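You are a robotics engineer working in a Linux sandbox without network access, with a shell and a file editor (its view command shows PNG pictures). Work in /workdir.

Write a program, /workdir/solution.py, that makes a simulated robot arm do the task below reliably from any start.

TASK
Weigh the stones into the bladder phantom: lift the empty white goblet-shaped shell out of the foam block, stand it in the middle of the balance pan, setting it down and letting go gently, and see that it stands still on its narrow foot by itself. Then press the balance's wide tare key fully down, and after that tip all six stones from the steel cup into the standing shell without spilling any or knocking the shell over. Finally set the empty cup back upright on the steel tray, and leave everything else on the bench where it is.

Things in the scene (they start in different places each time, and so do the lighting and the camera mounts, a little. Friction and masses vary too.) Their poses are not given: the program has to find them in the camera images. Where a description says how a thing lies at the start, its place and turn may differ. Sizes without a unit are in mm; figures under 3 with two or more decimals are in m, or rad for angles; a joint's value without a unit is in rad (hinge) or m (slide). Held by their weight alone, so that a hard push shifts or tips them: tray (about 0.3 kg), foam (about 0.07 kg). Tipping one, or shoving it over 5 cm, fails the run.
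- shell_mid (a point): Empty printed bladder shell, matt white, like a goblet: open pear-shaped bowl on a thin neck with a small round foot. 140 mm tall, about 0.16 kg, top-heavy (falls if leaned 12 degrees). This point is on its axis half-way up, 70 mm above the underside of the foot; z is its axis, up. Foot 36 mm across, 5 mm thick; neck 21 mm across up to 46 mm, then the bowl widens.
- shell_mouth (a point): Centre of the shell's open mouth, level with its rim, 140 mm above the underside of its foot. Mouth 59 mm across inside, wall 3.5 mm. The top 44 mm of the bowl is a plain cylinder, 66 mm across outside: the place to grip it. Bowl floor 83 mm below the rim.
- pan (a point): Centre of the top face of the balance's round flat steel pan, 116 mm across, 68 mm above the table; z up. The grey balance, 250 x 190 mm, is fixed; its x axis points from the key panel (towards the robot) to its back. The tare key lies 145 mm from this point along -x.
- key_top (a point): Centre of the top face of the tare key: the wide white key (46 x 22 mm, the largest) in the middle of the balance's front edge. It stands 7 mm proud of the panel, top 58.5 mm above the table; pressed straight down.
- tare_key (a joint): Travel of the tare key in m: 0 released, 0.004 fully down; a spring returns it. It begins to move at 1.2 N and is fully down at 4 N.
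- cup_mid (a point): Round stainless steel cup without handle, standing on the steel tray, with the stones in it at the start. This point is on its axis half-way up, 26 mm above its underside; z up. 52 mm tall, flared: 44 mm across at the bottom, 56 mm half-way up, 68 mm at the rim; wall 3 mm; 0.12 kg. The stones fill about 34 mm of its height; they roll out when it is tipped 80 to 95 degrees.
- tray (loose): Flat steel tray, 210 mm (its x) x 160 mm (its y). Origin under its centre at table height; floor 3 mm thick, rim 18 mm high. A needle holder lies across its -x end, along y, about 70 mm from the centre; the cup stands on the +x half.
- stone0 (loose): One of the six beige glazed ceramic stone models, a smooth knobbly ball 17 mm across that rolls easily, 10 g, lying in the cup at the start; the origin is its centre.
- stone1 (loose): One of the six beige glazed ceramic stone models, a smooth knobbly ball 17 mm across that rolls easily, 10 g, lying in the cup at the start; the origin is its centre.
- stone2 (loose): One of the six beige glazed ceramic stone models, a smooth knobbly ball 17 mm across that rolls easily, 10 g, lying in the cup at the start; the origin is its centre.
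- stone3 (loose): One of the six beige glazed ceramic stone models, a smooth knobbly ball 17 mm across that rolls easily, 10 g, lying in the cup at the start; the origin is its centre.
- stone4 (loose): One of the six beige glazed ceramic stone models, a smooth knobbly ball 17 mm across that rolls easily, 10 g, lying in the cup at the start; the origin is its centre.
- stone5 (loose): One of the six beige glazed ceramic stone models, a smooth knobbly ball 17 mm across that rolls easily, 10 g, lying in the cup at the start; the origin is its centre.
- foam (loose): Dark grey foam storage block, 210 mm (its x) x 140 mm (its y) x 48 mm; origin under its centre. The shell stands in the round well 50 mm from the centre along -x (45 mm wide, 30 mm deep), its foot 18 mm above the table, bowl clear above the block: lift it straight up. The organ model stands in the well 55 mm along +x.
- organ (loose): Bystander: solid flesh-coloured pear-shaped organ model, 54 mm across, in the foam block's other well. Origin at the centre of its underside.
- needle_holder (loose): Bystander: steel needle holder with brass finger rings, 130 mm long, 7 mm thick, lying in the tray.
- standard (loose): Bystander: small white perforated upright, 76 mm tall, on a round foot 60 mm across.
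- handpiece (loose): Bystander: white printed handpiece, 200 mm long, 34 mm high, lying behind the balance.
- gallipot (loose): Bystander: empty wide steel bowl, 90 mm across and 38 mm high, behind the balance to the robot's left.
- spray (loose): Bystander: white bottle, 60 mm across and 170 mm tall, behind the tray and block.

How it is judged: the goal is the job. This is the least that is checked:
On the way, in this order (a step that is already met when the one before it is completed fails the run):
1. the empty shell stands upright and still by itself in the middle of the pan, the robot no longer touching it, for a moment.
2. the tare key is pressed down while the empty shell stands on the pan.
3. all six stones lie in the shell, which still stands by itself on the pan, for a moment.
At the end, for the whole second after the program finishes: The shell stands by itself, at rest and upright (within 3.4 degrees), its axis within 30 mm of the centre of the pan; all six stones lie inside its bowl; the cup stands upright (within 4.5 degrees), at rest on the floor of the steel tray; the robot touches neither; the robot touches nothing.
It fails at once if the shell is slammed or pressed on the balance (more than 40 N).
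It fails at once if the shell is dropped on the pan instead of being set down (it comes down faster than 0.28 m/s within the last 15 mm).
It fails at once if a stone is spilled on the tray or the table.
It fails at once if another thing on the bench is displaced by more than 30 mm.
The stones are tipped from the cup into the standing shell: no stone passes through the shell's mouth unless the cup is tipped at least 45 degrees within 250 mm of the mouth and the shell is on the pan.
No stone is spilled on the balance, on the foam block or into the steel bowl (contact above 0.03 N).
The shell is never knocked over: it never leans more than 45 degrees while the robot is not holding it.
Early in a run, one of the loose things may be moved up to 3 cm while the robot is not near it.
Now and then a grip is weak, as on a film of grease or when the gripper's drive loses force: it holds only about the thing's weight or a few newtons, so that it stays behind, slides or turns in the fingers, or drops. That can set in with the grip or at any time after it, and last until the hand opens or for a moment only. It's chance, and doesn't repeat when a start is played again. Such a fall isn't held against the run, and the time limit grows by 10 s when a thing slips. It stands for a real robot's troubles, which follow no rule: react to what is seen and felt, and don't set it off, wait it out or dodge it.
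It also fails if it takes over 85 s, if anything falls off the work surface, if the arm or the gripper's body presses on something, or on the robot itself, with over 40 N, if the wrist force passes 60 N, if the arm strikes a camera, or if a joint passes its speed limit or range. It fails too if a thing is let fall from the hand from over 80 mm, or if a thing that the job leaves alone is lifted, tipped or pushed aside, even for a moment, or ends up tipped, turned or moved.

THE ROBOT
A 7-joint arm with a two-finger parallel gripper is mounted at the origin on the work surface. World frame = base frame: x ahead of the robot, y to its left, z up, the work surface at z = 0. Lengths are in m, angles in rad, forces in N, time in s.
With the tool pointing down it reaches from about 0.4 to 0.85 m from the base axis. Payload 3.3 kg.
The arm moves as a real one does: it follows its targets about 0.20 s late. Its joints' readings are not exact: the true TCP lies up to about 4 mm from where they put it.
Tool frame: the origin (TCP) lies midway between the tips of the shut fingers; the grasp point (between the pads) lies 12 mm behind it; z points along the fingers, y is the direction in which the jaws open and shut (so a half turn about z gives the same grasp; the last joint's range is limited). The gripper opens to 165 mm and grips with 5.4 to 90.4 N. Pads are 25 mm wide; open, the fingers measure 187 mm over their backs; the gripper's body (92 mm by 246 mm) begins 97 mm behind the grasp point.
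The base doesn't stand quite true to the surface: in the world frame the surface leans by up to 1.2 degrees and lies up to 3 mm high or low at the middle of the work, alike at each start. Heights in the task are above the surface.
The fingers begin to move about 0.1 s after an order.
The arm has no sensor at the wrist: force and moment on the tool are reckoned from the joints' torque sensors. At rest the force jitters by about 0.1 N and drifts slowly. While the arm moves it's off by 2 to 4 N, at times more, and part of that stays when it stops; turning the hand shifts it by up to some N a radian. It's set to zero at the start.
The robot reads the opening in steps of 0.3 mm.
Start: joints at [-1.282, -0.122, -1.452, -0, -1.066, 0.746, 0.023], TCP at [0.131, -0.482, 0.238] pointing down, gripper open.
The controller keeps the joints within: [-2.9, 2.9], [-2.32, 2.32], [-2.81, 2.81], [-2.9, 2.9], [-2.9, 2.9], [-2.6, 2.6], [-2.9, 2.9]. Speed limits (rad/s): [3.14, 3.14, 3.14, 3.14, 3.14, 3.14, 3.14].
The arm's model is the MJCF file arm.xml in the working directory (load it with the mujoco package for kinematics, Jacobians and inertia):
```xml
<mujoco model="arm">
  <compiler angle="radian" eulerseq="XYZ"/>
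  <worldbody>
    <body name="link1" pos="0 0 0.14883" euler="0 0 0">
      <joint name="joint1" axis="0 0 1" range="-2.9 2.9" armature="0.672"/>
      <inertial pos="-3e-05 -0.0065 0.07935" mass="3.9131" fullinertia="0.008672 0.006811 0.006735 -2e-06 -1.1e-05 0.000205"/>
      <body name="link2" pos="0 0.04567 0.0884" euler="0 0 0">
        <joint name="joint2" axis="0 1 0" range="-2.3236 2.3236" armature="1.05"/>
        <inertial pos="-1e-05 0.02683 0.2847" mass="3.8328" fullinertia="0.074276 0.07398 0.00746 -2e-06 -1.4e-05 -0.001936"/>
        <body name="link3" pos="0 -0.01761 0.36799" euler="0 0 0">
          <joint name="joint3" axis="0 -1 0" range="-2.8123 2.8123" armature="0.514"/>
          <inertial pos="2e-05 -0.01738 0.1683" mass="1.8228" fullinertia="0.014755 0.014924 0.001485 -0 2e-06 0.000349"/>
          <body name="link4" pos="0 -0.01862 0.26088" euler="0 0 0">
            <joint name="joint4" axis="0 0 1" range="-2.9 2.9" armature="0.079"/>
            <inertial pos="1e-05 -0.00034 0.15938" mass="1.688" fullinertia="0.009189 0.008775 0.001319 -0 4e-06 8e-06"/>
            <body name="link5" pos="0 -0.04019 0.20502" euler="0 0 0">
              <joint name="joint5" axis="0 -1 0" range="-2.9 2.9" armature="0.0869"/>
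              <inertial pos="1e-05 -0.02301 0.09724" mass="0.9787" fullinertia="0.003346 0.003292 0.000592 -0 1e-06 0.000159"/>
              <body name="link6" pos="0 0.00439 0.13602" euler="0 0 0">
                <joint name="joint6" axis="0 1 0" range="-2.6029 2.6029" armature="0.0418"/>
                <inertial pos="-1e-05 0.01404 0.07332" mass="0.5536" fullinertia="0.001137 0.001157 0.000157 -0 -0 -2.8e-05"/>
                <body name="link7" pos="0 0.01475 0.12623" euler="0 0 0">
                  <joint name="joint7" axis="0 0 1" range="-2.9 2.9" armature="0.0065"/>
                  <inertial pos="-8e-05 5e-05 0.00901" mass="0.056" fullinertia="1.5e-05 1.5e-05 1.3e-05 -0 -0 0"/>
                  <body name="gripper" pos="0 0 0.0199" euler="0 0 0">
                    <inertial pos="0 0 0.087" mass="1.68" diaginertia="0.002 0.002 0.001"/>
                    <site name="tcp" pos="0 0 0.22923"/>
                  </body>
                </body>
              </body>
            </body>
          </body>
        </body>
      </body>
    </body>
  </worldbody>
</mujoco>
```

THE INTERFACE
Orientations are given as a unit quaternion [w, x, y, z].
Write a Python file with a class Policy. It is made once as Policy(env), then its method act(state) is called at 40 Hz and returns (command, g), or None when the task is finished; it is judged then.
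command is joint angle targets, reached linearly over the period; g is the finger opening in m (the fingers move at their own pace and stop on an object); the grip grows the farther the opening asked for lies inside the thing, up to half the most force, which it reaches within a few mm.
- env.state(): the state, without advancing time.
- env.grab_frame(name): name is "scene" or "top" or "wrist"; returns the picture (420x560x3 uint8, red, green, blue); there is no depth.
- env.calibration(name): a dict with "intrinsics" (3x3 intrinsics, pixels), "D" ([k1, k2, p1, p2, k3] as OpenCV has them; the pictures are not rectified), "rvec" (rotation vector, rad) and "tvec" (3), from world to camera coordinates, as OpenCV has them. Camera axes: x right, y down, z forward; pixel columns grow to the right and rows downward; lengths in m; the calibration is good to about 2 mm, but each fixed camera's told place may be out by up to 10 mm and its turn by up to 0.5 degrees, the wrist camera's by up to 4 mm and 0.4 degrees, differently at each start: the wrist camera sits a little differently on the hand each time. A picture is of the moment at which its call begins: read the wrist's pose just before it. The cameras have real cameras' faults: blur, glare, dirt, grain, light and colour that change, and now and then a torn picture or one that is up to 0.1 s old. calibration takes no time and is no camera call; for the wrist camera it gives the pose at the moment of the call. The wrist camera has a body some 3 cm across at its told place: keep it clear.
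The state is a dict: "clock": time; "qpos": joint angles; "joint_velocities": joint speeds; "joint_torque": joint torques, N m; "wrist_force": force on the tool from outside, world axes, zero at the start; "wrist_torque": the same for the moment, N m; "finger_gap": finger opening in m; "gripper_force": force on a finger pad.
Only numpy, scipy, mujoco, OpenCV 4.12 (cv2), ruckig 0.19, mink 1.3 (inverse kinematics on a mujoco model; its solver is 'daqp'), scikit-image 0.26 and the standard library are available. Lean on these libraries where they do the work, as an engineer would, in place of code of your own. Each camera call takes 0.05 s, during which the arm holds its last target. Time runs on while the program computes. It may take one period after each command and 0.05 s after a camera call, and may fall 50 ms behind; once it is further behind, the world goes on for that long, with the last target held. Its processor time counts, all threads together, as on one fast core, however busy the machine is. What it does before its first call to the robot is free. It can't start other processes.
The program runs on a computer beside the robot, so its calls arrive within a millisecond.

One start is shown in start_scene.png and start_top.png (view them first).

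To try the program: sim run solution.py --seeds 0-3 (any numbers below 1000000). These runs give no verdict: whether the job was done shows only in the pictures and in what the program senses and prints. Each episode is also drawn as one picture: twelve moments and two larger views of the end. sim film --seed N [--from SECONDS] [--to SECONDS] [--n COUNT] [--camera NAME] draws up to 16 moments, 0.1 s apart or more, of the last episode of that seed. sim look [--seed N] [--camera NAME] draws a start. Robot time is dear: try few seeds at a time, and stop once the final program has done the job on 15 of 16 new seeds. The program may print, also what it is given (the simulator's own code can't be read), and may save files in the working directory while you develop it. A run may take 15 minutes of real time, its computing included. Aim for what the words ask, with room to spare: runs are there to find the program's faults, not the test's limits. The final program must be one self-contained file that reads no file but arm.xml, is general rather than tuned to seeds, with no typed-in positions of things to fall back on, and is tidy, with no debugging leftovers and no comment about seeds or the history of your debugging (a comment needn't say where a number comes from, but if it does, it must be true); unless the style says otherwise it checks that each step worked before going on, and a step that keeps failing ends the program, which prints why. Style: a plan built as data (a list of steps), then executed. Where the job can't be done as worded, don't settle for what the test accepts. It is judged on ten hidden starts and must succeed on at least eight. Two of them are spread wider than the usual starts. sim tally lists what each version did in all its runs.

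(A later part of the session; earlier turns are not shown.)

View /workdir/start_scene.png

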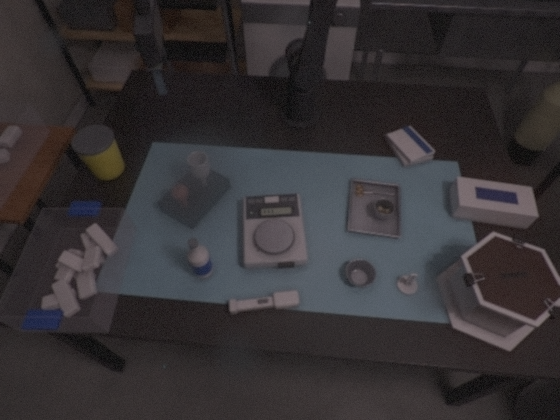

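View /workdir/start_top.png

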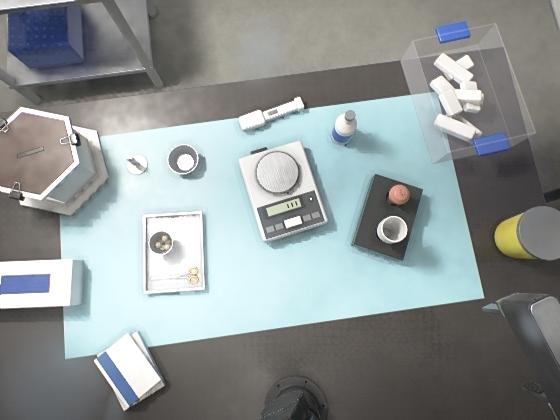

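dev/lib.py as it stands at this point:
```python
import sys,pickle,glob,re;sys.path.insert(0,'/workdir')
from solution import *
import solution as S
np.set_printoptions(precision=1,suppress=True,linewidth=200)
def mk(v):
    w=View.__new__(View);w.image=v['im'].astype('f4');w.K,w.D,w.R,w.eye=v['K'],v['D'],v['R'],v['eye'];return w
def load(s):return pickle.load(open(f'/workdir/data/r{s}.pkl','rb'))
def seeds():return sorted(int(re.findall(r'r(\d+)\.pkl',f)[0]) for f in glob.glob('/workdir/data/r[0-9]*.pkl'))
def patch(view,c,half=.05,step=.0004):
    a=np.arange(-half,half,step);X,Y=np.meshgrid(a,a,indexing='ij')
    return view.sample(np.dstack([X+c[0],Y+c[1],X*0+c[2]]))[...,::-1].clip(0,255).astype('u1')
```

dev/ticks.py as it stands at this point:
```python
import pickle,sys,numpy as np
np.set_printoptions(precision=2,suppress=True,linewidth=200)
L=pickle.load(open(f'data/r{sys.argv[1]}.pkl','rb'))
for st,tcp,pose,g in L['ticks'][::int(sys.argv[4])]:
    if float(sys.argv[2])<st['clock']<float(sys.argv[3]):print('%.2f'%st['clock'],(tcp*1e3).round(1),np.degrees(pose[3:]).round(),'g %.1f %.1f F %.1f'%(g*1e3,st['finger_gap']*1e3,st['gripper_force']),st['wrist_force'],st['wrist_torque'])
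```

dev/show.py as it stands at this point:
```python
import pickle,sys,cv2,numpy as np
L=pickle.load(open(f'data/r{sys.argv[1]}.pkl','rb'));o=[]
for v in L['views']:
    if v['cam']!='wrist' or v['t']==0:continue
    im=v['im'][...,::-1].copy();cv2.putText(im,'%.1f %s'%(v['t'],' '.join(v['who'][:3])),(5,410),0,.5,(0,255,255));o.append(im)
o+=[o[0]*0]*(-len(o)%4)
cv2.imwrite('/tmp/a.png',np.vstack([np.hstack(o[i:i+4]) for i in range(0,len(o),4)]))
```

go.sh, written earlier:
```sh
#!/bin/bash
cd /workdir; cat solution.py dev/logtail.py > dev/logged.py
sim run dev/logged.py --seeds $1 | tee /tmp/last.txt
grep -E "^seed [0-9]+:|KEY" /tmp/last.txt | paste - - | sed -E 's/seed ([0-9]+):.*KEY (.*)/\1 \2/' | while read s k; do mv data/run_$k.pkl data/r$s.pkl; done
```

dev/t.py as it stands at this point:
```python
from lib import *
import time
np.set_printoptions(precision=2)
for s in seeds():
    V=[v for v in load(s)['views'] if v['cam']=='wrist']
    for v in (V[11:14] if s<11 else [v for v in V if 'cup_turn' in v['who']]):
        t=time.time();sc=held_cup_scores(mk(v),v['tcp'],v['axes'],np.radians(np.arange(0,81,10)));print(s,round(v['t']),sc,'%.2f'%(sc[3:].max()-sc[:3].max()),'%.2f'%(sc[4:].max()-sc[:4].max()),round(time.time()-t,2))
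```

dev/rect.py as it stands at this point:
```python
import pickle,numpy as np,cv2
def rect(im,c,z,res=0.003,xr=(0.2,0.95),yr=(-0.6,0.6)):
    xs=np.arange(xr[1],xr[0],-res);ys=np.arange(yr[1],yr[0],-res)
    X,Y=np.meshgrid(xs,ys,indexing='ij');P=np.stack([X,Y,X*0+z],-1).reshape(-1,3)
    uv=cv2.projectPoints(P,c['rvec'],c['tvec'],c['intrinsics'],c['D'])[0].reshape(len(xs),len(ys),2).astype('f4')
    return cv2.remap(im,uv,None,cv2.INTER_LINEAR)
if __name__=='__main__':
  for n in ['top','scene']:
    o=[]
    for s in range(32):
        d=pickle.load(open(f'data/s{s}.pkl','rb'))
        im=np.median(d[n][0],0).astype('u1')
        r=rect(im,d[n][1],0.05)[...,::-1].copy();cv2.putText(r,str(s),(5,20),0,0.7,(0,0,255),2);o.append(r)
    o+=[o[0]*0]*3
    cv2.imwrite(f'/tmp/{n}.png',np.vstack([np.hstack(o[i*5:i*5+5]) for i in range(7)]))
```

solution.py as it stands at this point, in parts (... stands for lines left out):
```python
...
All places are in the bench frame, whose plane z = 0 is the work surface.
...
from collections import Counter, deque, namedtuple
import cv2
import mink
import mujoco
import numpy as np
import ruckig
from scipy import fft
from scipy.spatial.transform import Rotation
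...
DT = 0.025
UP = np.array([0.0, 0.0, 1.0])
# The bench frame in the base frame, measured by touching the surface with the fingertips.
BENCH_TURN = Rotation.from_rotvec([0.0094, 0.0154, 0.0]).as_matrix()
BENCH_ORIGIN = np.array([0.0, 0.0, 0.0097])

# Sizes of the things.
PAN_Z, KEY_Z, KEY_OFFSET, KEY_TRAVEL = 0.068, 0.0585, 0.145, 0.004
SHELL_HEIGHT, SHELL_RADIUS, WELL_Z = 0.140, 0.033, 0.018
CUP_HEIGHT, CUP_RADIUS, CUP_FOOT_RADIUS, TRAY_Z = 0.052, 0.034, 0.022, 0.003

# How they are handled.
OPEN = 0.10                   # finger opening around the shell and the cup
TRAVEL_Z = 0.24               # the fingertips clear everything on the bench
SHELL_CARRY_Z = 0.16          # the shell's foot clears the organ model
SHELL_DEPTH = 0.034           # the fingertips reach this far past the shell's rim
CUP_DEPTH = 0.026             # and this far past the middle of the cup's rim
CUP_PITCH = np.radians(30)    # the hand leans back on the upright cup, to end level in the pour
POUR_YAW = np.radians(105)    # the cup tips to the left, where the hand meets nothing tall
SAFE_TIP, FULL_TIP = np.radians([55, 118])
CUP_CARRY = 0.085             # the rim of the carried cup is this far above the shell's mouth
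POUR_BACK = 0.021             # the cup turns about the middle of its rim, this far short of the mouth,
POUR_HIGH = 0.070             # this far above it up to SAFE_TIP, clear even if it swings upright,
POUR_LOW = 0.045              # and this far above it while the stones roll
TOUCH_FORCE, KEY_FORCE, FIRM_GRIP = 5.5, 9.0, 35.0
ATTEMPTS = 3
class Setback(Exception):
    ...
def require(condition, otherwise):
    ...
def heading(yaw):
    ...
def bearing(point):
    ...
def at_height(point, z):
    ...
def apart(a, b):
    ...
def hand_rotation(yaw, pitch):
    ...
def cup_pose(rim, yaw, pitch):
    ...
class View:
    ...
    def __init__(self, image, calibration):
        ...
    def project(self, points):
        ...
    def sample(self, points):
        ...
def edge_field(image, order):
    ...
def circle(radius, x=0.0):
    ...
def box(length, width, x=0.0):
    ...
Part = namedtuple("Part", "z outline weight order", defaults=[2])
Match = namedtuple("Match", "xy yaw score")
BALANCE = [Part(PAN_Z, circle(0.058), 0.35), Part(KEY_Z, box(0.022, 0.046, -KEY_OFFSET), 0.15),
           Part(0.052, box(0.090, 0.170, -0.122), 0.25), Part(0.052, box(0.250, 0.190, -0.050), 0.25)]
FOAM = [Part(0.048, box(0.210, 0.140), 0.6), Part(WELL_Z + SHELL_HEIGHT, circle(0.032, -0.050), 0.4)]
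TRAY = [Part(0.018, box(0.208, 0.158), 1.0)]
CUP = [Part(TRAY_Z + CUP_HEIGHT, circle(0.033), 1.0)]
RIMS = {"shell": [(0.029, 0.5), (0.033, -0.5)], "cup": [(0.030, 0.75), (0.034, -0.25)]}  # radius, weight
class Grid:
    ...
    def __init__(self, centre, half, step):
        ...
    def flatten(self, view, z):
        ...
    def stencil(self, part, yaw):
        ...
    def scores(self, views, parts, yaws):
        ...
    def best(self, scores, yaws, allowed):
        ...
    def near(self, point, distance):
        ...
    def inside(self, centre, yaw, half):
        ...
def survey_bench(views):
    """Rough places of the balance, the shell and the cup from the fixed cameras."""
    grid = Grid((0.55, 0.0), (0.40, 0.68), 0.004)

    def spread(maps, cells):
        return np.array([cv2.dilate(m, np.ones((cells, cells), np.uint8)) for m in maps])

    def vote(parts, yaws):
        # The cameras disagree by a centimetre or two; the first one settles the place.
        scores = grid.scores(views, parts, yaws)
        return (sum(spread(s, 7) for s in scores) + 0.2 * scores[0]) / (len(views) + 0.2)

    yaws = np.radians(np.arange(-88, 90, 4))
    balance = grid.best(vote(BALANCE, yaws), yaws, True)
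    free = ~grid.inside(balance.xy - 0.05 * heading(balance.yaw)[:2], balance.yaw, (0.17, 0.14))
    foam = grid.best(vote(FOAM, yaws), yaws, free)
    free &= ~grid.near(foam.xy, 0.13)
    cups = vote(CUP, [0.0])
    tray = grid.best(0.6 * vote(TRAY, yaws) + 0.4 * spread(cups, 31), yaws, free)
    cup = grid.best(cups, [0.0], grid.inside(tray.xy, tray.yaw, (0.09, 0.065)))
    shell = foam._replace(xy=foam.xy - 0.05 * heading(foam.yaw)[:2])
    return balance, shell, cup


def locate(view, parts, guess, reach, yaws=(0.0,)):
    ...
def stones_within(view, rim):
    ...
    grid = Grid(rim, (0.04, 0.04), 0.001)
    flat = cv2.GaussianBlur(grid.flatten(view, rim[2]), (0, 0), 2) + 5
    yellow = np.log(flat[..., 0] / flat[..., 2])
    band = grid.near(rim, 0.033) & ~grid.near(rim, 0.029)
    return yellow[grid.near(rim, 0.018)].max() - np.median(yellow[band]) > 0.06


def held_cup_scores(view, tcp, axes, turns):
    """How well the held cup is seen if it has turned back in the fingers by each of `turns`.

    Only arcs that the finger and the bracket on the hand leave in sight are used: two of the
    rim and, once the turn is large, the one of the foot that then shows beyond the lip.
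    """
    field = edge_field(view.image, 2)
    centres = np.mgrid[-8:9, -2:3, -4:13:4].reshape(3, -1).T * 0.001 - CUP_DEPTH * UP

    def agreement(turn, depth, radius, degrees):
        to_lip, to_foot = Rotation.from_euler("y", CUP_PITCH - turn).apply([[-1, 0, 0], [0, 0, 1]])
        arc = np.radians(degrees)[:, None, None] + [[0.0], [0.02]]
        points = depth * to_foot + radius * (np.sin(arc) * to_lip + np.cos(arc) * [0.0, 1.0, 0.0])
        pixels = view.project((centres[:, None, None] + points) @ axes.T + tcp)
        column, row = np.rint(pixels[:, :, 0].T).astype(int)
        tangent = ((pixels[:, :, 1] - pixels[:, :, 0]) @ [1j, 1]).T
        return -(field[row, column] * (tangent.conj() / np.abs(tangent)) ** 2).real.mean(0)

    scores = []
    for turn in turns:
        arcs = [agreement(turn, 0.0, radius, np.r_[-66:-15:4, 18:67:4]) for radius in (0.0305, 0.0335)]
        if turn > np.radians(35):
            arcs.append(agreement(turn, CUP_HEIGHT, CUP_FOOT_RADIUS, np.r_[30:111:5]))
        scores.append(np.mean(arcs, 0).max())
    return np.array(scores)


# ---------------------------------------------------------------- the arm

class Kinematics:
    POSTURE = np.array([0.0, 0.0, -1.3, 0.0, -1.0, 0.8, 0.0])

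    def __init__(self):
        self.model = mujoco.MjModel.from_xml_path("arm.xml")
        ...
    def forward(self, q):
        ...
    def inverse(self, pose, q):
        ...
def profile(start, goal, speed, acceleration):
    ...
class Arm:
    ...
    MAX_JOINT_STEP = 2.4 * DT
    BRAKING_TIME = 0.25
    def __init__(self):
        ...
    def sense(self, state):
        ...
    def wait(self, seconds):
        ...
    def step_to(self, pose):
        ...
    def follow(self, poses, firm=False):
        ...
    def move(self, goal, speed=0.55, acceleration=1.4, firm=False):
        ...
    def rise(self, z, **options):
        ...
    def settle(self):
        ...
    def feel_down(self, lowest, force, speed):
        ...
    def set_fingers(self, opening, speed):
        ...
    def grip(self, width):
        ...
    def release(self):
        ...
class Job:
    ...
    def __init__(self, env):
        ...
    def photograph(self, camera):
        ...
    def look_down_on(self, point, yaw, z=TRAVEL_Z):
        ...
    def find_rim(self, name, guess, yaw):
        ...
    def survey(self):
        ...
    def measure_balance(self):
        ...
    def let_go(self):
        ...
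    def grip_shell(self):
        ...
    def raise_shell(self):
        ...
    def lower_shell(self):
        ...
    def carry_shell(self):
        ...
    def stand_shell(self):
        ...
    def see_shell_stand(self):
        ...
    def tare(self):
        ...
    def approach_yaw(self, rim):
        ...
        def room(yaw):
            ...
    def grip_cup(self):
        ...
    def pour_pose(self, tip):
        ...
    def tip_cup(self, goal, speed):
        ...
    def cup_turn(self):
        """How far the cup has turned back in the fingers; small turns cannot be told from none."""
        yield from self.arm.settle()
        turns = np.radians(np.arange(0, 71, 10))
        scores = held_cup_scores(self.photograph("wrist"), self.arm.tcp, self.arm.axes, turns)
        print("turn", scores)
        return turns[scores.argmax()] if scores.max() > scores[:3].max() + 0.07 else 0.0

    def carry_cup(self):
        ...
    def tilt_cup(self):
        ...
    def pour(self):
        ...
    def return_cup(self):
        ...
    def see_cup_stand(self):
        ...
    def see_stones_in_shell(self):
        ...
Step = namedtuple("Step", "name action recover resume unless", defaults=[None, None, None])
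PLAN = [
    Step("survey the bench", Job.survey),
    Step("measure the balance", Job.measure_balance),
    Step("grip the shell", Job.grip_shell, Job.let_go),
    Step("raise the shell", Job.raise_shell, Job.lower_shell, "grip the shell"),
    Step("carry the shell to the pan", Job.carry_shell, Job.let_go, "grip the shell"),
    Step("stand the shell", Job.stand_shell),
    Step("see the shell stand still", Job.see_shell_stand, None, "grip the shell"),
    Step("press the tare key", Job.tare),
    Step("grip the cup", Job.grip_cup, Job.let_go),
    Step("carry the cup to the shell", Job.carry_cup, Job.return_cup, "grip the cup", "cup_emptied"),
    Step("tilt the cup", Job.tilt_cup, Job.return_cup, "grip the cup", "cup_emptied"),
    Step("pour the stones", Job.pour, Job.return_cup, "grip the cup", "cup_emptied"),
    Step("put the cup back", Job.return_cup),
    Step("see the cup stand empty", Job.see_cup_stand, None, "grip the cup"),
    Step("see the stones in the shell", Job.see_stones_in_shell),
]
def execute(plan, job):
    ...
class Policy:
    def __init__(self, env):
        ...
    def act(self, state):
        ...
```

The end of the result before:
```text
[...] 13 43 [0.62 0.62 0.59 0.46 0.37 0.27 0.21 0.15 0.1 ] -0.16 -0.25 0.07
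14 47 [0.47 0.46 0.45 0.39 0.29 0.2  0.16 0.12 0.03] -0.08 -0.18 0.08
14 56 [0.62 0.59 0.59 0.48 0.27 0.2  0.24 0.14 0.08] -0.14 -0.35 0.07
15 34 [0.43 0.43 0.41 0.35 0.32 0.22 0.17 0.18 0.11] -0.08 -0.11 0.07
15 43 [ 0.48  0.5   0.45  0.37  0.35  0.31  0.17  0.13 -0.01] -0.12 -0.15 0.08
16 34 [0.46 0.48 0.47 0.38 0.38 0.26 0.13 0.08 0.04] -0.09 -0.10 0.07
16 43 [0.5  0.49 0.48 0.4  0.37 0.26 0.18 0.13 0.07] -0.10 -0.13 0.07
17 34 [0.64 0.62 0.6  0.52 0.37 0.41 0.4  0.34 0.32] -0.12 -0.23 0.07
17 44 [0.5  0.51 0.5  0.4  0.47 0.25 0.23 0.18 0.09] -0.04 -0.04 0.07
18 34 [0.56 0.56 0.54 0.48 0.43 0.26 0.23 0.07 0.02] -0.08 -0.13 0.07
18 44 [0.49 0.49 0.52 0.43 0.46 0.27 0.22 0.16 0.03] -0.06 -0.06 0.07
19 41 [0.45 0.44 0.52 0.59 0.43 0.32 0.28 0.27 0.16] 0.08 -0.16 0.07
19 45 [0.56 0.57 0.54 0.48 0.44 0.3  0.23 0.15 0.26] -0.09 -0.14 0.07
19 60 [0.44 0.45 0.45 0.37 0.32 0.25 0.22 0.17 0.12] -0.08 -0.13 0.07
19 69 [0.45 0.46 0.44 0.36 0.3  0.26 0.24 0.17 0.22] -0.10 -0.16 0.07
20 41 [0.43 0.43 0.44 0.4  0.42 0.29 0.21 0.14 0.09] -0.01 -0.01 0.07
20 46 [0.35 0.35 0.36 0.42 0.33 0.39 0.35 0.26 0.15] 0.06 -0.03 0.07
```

```bash
cd /workdir; python - <<'E'
s=open('solution.py').read()
a=s.index('def held_cup_scores');b=s.index('# ---------------------------------------------------------------- the arm')
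s=s[:a]+'''def held_cup_scores(view, tcp, axes, turns):
    """How well the held cup is seen if it has turned back in the fingers by each of `turns`.

    The arc of the rim opposite the lip is used: neither finger nor bracket hides it, it stands
    out against the bench, and it moves the most in the picture as the cup turns.
    """
    field = edge_field(view.image, 2)
    centres = np.mgrid[-4:5, -2:3, -3:4:3].reshape(3, -1).T * 0.001 - CUP_DEPTH * UP
    arc = np.radians(np.arange(-70, -30, 2))[:, None, None] + [[0.0], [0.02]]
    scores = []
    for turn in turns:
        to_lip = np.array([-np.cos(CUP_PITCH - turn), 0.0, np.sin(CUP_PITCH - turn)])
        ring = np.sin(arc) * to_lip + np.cos(arc) * [0.0, 1.0, 0.0]
        points = np.array([centres[:, None, None] + radius * ring for radius in (0.0305, 0.0335)])
        pixels = view.project(points @ axes.T + tcp)
        column, row = np.moveaxis(np.rint(pixels[..., 0, :]).astype(int), -1, 0)
        tangent = (pixels[..., 1, :] - pixels[..., 0, :]) @ [1j, 1]
        agreement = -(field[row, column] * (tangent.conj() / np.abs(tangent)) ** 2).real
        scores.append(agreement.mean((0, 2)).max())
    return np.array(scores)


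'''+s[b:]
s=s.replace("CUP_HEIGHT, CUP_RADIUS, CUP_FOOT_RADIUS, TRAY_Z = 0.052, 0.034, 0.022, 0.003","CUP_HEIGHT, CUP_RADIUS, TRAY_Z = 0.052, 0.034, 0.003")
open('solution.py','w').write(s)
E
sed -i "s/'%.2f'%(sc\[3:\].max()-sc\[:3\].max()),'%.2f'%(sc\[4:\].max()-sc\[:4\].max())/'%.2f'%(sc[3:].max()-sc[:2].max()),'%.2f'%(sc[4:].max()-sc[:2].max())/" dev/t.py; python dev/t.py
```

```text
0 31 [0.62 0.64 0.68 0.64 0.47 0.4  0.38 0.25 0.01] -0.00 -0.17 0.03
0 33 [0.56 0.56 0.57 0.53 0.37 0.38 0.33 0.23 0.05] -0.03 -0.18 0.03
0 39 [ 0.47  0.47  0.47  0.49  0.38  0.33  0.3   0.25 -0.03] 0.01 -0.10 0.03
1 31 [ 0.47  0.48  0.48  0.46  0.37  0.23  0.22  0.13 -0.09] -0.02 -0.12 0.03
1 34 [0.66 0.66 0.67 0.65 0.48 0.3  0.29 0.29 0.3 ] -0.01 -0.18 0.03
1 39 [ 0.46  0.48  0.5   0.55  0.42  0.4   0.36  0.23 -0.03] 0.07 -0.07 0.04
2 31 [0.57 0.57 0.57 0.58 0.61 0.44 0.26 0.21 0.16] 0.03 0.03 0.03
2 33 [0.6  0.61 0.64 0.64 0.61 0.36 0.31 0.2  0.15] 0.02 -0.01 0.03
2 39 [0.45 0.47 0.46 0.47 0.47 0.32 0.2  0.2  0.09] 0.01 0.01 0.03
3 31 [0.71 0.73 0.72 0.71 0.61 0.36 0.25 0.21 0.12] -0.02 -0.13 0.03
3 34 [ 0.58  0.59  0.6   0.59  0.44  0.36  0.3   0.21 -0.02] 0.00 -0.15 0.03
3 39 [0.52 0.53 0.57 0.57 0.49 0.27 0.23 0.15 0.07] 0.04 -0.04 0.03
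4 31 [0.4  0.39 0.41 0.4  0.34 0.24 0.2  0.17 0.23] 0.00 -0.06 0.03
4 33 [0.4  0.41 0.45 0.48 0.45 0.34 0.25 0.21 0.2 ] 0.06 0.04 0.03
4 39 [0.38 0.38 0.38 0.38 0.35 0.37 0.34 0.29 0.2 ] -0.00 -0.01 0.03
5 32 [0.59 0.61 0.64 0.62 0.61 0.44 0.19 0.15 0.31] 0.02 0.00 0.03
5 34 [0.43 0.43 0.44 0.45 0.49 0.54 0.51 0.44 0.26] 0.11 0.11 0.03
5 39 [0.47 0.48 0.47 0.47 0.44 0.39 0.36 0.28 0.07] -0.01 -0.04 0.03
10 31 [0.53 0.52 0.52 0.5  0.46 0.25 0.12 0.09 0.11] -0.03 -0.07 0.03
10 33 [0.7  0.7  0.72 0.7  0.58 0.39 0.35 0.3  0.21] 0.00 -0.12 0.03
10 39 [0.43 0.42 0.43 0.43 0.42 0.33 0.25 0.17 0.02] 0.00 -0.01 0.03
11 33 [0.42 0.44 0.45 0.5  0.5  0.45 0.41 0.36 0.01] 0.06 0.06 0.03
11 43 [0.52 0.53 0.55 0.6  0.49 0.41 0.37 0.3  0.07] 0.07 -0.04 0.03
12 33 [ 0.49  0.49  0.48  0.49  0.38  0.4   0.41  0.12 -0.03] 0.00 -0.07 0.03
12 43 [0.57 0.58 0.58 0.56 0.46 0.3  0.28 0.22 0.06] -0.02 -0.12 0.03
13 33 [0.53 0.52 0.52 0.51 0.5  0.49 0.46 0.37 0.29] -0.02 -0.03 0.03
13 43 [ 0.73  0.76  0.76  0.68  0.48  0.43  0.38  0.2  -0.01] -0.08 -0.28 0.03
14 47 [ 0.44  0.46  0.45  0.45  0.36  0.33  0.29  0.17 -0.04] -0.00 -0.10 0.03
14 56 [ 0.71  0.73  0.71  0.59  0.5   0.26  0.14  0.08 -0.03] -0.14 -0.23 0.03
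15 34 [0.47 0.47 0.47 0.47 0.41 0.44 0.41 0.32 0.22] -0.00 -0.04 0.03
15 43 [0.51 0.53 0.54 0.53 0.33 0.33 0.36 0.32 0.15] 0.00 -0.17 0.03
16 34 [ 0.47  0.48  0.48  0.49  0.33  0.33  0.32  0.14 -0.18] 0.02 -0.15 0.03
16 43 [ 0.56  0.52  0.54  0.42  0.32  0.28  0.24  0.08 -0.06] -0.13 -0.23 0.03
17 34 [0.6  0.6  0.59 0.56 0.43 0.42 0.4  0.27 0.34] -0.04 -0.18 0.03
17 44 [0.68 0.7  0.71 0.66 0.42 0.28 0.34 0.28 0.15] -0.04 -0.27 0.03
18 34 [0.68 0.69 0.69 0.67 0.45 0.4  0.32 0.26 0.1 ] -0.01 -0.23 0.03
18 44 [0.52 0.58 0.6  0.64 0.49 0.21 0.28 0.28 0.16] 0.06 -0.08 0.03
19 41 [0.37 0.41 0.59 0.77 0.8  0.77 0.63 0.25 0.17] 0.39 0.39 0.03
19 45 [0.75 0.74 0.79 0.78 0.47 0.29 0.3  0.3  0.26] 0.03 -0.28 0.03
19 60 [0.45 0.46 0.45 0.46 0.42 0.43 0.38 0.18 0.07] 0.00 -0.03 0.03
19 69 [ 0.61  0.6   0.62  0.48  0.42  0.41  0.37  0.25 -0.07] -0.13 -0.19 0.03
20 41 [0.42 0.42 0.44 0.46 0.42 0.47 0.44 0.36 0.12] 0.04 0.04 0.03
20 46 [0.15 0.15 0.26 0.42 0.63 0.68 0.63 0.4  0.39] 0.52 0.52 0.03
```

```bash
cd /workdir; python - <<'E'
s=open('solution.py').read()
def rep(a,b):
    global s
    assert s.count(a)==1,a
    s=s.replace(a,b)
rep('        print("turn", scores)\n','')
rep("scores[:3].max() + 0.07 else","scores[:2].max() + 0.22 else")
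rep("    foam = grid.best(vote(FOAM, yaws), yaws, free)\n","    all_round = np.r_[yaws, yaws + np.pi]\n    foam = grid.best(vote(FOAM, all_round), all_round, free)\n")
open('solution.py','w').write(s)
E
cat > dev/t.py <<'E'
from lib import *
np.set_printoptions(precision=2)
for s in range(32):
    d=pickle.load(open(f'data/s{s}.pkl','rb'))
    r=survey_bench([View(np.median(d[n][0],0),d[n][1]) for n in('top','scene')]);print(s,r[1].xy,'%.2f %.2f'%(r[1].yaw,r[1].score),end=' | ')
print()
K=Kinematics()
for x,y in [(.3,.2),(.3,-.35),(.36,.17),(.35,.5),(.68,.45),(.68,-.45)]:
    b=np.arctan2(y,x);q=np.array([b,0,-1.3,0,-1,.8,0])
    for n,p in [('look',np.r_[np.array([x,y,.24])-.083*heading(b),b,0]),('shell',np.r_[x,y,.124,b,0]),('cup',cup_pose(np.array([x,y,.055]),b,CUP_PITCH))]:
        for _ in range(30):q=K.inverse(p,q)
        e=np.linalg.norm(K.forward(q)[0]-p[:3]);print(x,y,n,q,'%.1fmm'%(e*1e3),'r6 %.2f z6 %.2f'%(np.hypot(*K.data.xpos[6][:2]),K.data.xpos[6][2]))
for x,y in [(.53,-.1),(.72,.12),(.72,-.1)]:
    q=np.array([0,0,-1.3,0,-1,.8,-1.5])
    for tip in np.radians([0,55,118]):
        p=cup_pose(np.array([x,y,.26]),POUR_YAW,CUP_PITCH-tip)
        for _ in range(30):q=K.inverse(p,q)
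        print(x,y,q,'%.1fmm'%(np.linalg.norm(K.forward(q)[0]-p[:3])*1e3))
E
python dev/t.py; python dev/ticks.py 18 22.2 23.6 3;  dev/go.sh 20 dev/injB.py | grep -vE "drawn|KEY|printed"; python dev/show.py 20
```

View /tmp/a.png

```text
0 [0.52 0.33] -0.14 0.62 | 1 [0.37 0.27] 0.14 0.61 | 2 [0.52 0.24] -0.56 0.60 | 3 [0.47 0.4 ] 0.21 0.49 | 4 [0.4  0.31] -0.14 0.59 | 5 [ 0.39 -0.3 ] 0.28 0.63 | 6 [ 0.34 -0.31] 0.42 0.62 | 7 [0.42 0.31] -0.28 0.52 | 8 [ 0.51 -0.29] -0.21 0.62 | 9 [ 0.43 -0.32] 0.00 0.55 | 10 [0.35 0.3 ] -0.14 0.55 | 11 [ 0.42 -0.31] -0.21 0.60 | 12 [0.48 0.33] -0.07 0.61 | 13 [0.41 0.32] 0.49 0.48 | 14 [ 0.42 -0.32] -0.07 0.48 | 15 [ 0.45 -0.3 ] 0.28 0.53 | 16 [0.39 0.39] 0.14 0.50 | 17 [ 0.44 -0.38] 0.28 0.58 | 18 [ 0.36 -0.27] 0.07 0.66 | 19 [ 0.42 -0.27] -0.07 0.58 | 20 [ 0.47 -0.38] -0.21 0.58 | 21 [ 0.56 -0.27] 0.35 0.52 | 22 [ 0.34 -0.37] -0.56 0.53 | 23 [0.44 0.38] -0.28 0.54 | 24 [0.5  0.33] -0.35 0.63 | 25 [0.37 0.2 ] 0.14 0.60 | 26 [ 0.37 -0.23] -0.21 0.56 | 27 [0.53 0.44] -0.49 0.56 | 28 [0.36 0.32] 0.42 0.53 | 29 [0.44 0.26] -0.14 0.57 | 30 [ 0.33 -0.3 ] 0.07 0.60 | 31 [0.49 0.18] 0.14 0.68 | 
0.3 0.2 look [ 0.58 -0.66 -1.79  0.02 -1.32  0.7   0.  ] 0.0mm r6 0.28 z6 0.62
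0.3 0.2 shell [ 0.59 -0.47 -1.92  0.02 -1.15  0.55  0.01] 0.0mm r6 0.37 z6 0.51
0.3 0.2 cup [ 0.62 -1.13 -2.5  -0.   -1.28 -0.02  0.04] 0.0mm r6 0.19 z6 0.37
0.3 -0.35 look [-0.82 -0.4  -1.65 -0.01 -1.19  0.72  0.04] 0.0mm r6 0.39 z6 0.62
0.3 -0.35 shell [-0.83 -0.19 -1.73 -0.01 -1.03  0.59  0.03] 0.0mm r6 0.47 z6 0.50
0.3 -0.35 cup [-0.8  -0.72 -2.37 -0.04 -0.94  0.05  0.07] 0.0mm r6 0.29 z6 0.36
0.36 0.17 look [ 0.44 -0.56 -1.74  0.02 -1.27  0.7   0.01] 0.0mm r6 0.32 z6 0.62
0.36 0.17 shell [ 0.45 -0.37 -1.85  0.02 -1.11  0.56  0.01] 0.0mm r6 0.40 z6 0.50
0.36 0.17 cup [ 0.47 -0.98 -2.46 -0.   -1.13  0.01  0.03] 0.0mm r6 0.23 z6 0.37
0.35 0.5 look [ 0.96 -0.05 -1.37  0.02 -1.04  0.79  0.  ] 0.0mm r6 0.53 z6 0.62
0.35 0.5 shell [ 0.96  0.16 -1.38  0.02 -0.91  0.69  0.  ] 0.0mm r6 0.61 z6 0.51
0.35 0.5 cup [ 0.97 -0.26 -2.08  0.02 -0.71  0.09  0.01] 0.0mm r6 0.44 z6 0.37
0.68 0.45 look [ 0.58  0.48 -0.82  0.02 -0.8   1.05  0.  ] 0.0mm r6 0.74 z6 0.62
0.68 0.45 shell [ 0.59  0.71 -0.73  0.02 -0.68  1.03  0.  ] 0.0mm r6 0.82 z6 0.50
0.68 0.45 cup [ 0.59  0.29 -1.55  0.02 -0.58  0.2   0.  ] 0.0mm r6 0.64 z6 0.36
0.68 -0.45 look [-0.57  0.5  -0.81 -0.   -0.79  1.06  0.02] 0.0mm r6 0.74 z6 0.61
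0.68 -0.45 shell [-0.57  0.73 -0.72 -0.   -0.67  1.04  0.01] 0.0mm r6 0.82 z6 0.49
0.68 -0.45 cup [-0.56  0.31 -1.55 -0.01 -0.58  0.2   0.03] 0.0mm r6 0.65 z6 0.36
0.53 -0.1 [-0.5   0.27 -1.15  0.43 -1.03  1.05 -2.18] 0.0mm
0.53 -0.1 [ 0.19 -0.13 -1.56 -0.43 -1.01  0.66 -1.7 ] 0.0mm
0.53 -0.1 [ 0.72  0.21 -1.99 -1.25 -1.14  0.77 -0.89] 0.0mm
0.72 0.12 [-0.12  0.59 -0.78  0.53 -0.8   1.15 -1.8 ] 0.0mm
0.72 0.12 [ 0.42  0.48 -0.93 -0.43 -0.8   1.   -1.5 ] 0.0mm
0.72 0.12 [ 0.75  0.81 -1.15 -1.32 -0.9   1.1  -1.13] 0.0mm
0.72 -0.1 [-0.38  0.74 -0.59  0.49 -0.73  1.38 -2.02] 0.0mm
0.72 -0.1 [ 0.13  0.35 -1.09 -0.42 -0.82  0.83 -1.75] 0.0mm
0.72 -0.1 [ 0.51  0.56 -1.54 -1.4  -0.95  0.81 -1.03] 0.0mm
22.25 [464.4  41.2  63.6] [-12.   0.] g 0.0 0.6 F 0.0 [ 0.72 -3.25 -0.24] [-0.02 -0.01 -0.16]
22.32 [464.3  41.2  62.7] [-12.   0.] g 0.0 0.6 F 0.0 [ 0.26 -4.07 -0.16] [-0.03 -0.01 -0.25]
22.40 [464.2  41.2  61.8] [-12.   0.] g 0.0 0.6 F 0.0 [ 0.22 -3.35  0.25] [-0.08 -0.05 -0.19]
22.48 [464.2  41.2  60.8] [-12.   0.] g 0.0 0.6 F 0.0 [ 1.06 -3.75  0.09] [-0.09 -0.04 -0.15]
22.55 [464.2  41.2  59.9] [-12.   0.] g 0.0 0.6 F 0.0 [ 0.31 -2.96 -0.4 ] [ 0.01  0.01 -0.21]
22.62 [464.2  41.2  59. ] [-12.   0.] g 0.0 0.6 F 0.0 [ 0.35 -3.85 -0.6 ] [ 0.01  0.01 -0.24]
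22.70 [464.2  41.1  58.2] [-12.   0.] g 0.0 0.6 F 0.6 [ 0.21 -4.1   0.43] [ 0.04  0.03 -0.25]
22.77 [464.2  41.1  57.5] [-12.   0.] g 0.0 0.6 F 0.8 [ 0.35 -4.08  0.79] [ 0.04  0.03 -0.24]
22.85 [464.2  41.1  56.7] [-12.   0.] g 0.0 0.6 F 1.1 [-0.21 -3.94  2.17] [-0.03  0.05 -0.3 ]
22.93 [464.2  41.2  55.8] [-12.   0.] g 0.0 0.6 F 1.4 [ 0.1  -3.65  2.91] [-0.11  0.04 -0.22]
23.00 [464.2  41.1  54.9] [-12.   0.] g 0.0 0.6 F 1.7 [-0.07 -4.05  3.74] [-0.11  0.08 -0.26]
23.07 [464.2  41.1  54.3] [-12.   0.] g 0.0 0.6 F 4.5 [-0.78 -3.53  8.55] [ 0.    0.39 -0.18]
23.15 [464.2  41.1  54.2] [-12.   0.] g 0.0 0.6 F 6.2 [-1.85 -3.99 12.12] [ 0.01  0.58 -0.2 ]
23.23 [464.2  41.1  54.2] [-12.   0.] g 0.0 0.6 F 6.1 [-1.8  -3.8  12.06] [ 0.03  0.61 -0.21]
23.30 [464.2  41.1  54.2] [-12.   0.] g 0.0 0.6 F 6.2 [-1.63 -3.97 11.84] [ 0.02  0.62 -0.21]
23.38 [464.2  41.1  54.2] [-12.   0.] g 0.0 0.6 F 6.2 [-1.56 -3.9  12.11] [ 0.03  0.62 -0.21]
23.45 [464.2  41.1  54.2] [-12.   0.] g 0.0 0.6 F 6.2 [-1.77 -3.9  12.04] [ 0.02  0.62 -0.2 ]
23.52 [464.2  41.1  54.2] [-12.   0.] g 0.0 0.6 F 6.2 [-1.85 -3.8  12.18] [ 0.03  0.62 -0.22]
seed 20: ran (81.64 s, 0.84 s of it while the program computed)
  peaks (forces smoothed over 0.04 s; joint_speed as a share of its limit): {'wrist_N': 12.78, 'joint_speed': 0.69}
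    11.3 s, raise the shell: the grip gave way
    42.1 s, pour the stones: the grip gave way
    55.0 s: the grip is weak
    Done: the stones are in the shell on the balance and the cup is back on the tray.
    0.0 0.1 5.8 11.0 13.6 17.7 18.5 21.1 25.6 27.3 31.6 35.9 38.9 41.0 50.4 56.9 59.9 62.0 67.2 76.5 78.6
    0.58/10 | 0.59/8 | 0.71/6 | touch True 129.3 | 0.72/1 | touch True 173.9 | 0.54/2 | 0.53/1 | touch True 54.2 | 0.62/9 | touch True 33.0 | 0.63/13 | touch True 32.4 | 0.60/3 | 0.55/1
1 run
```

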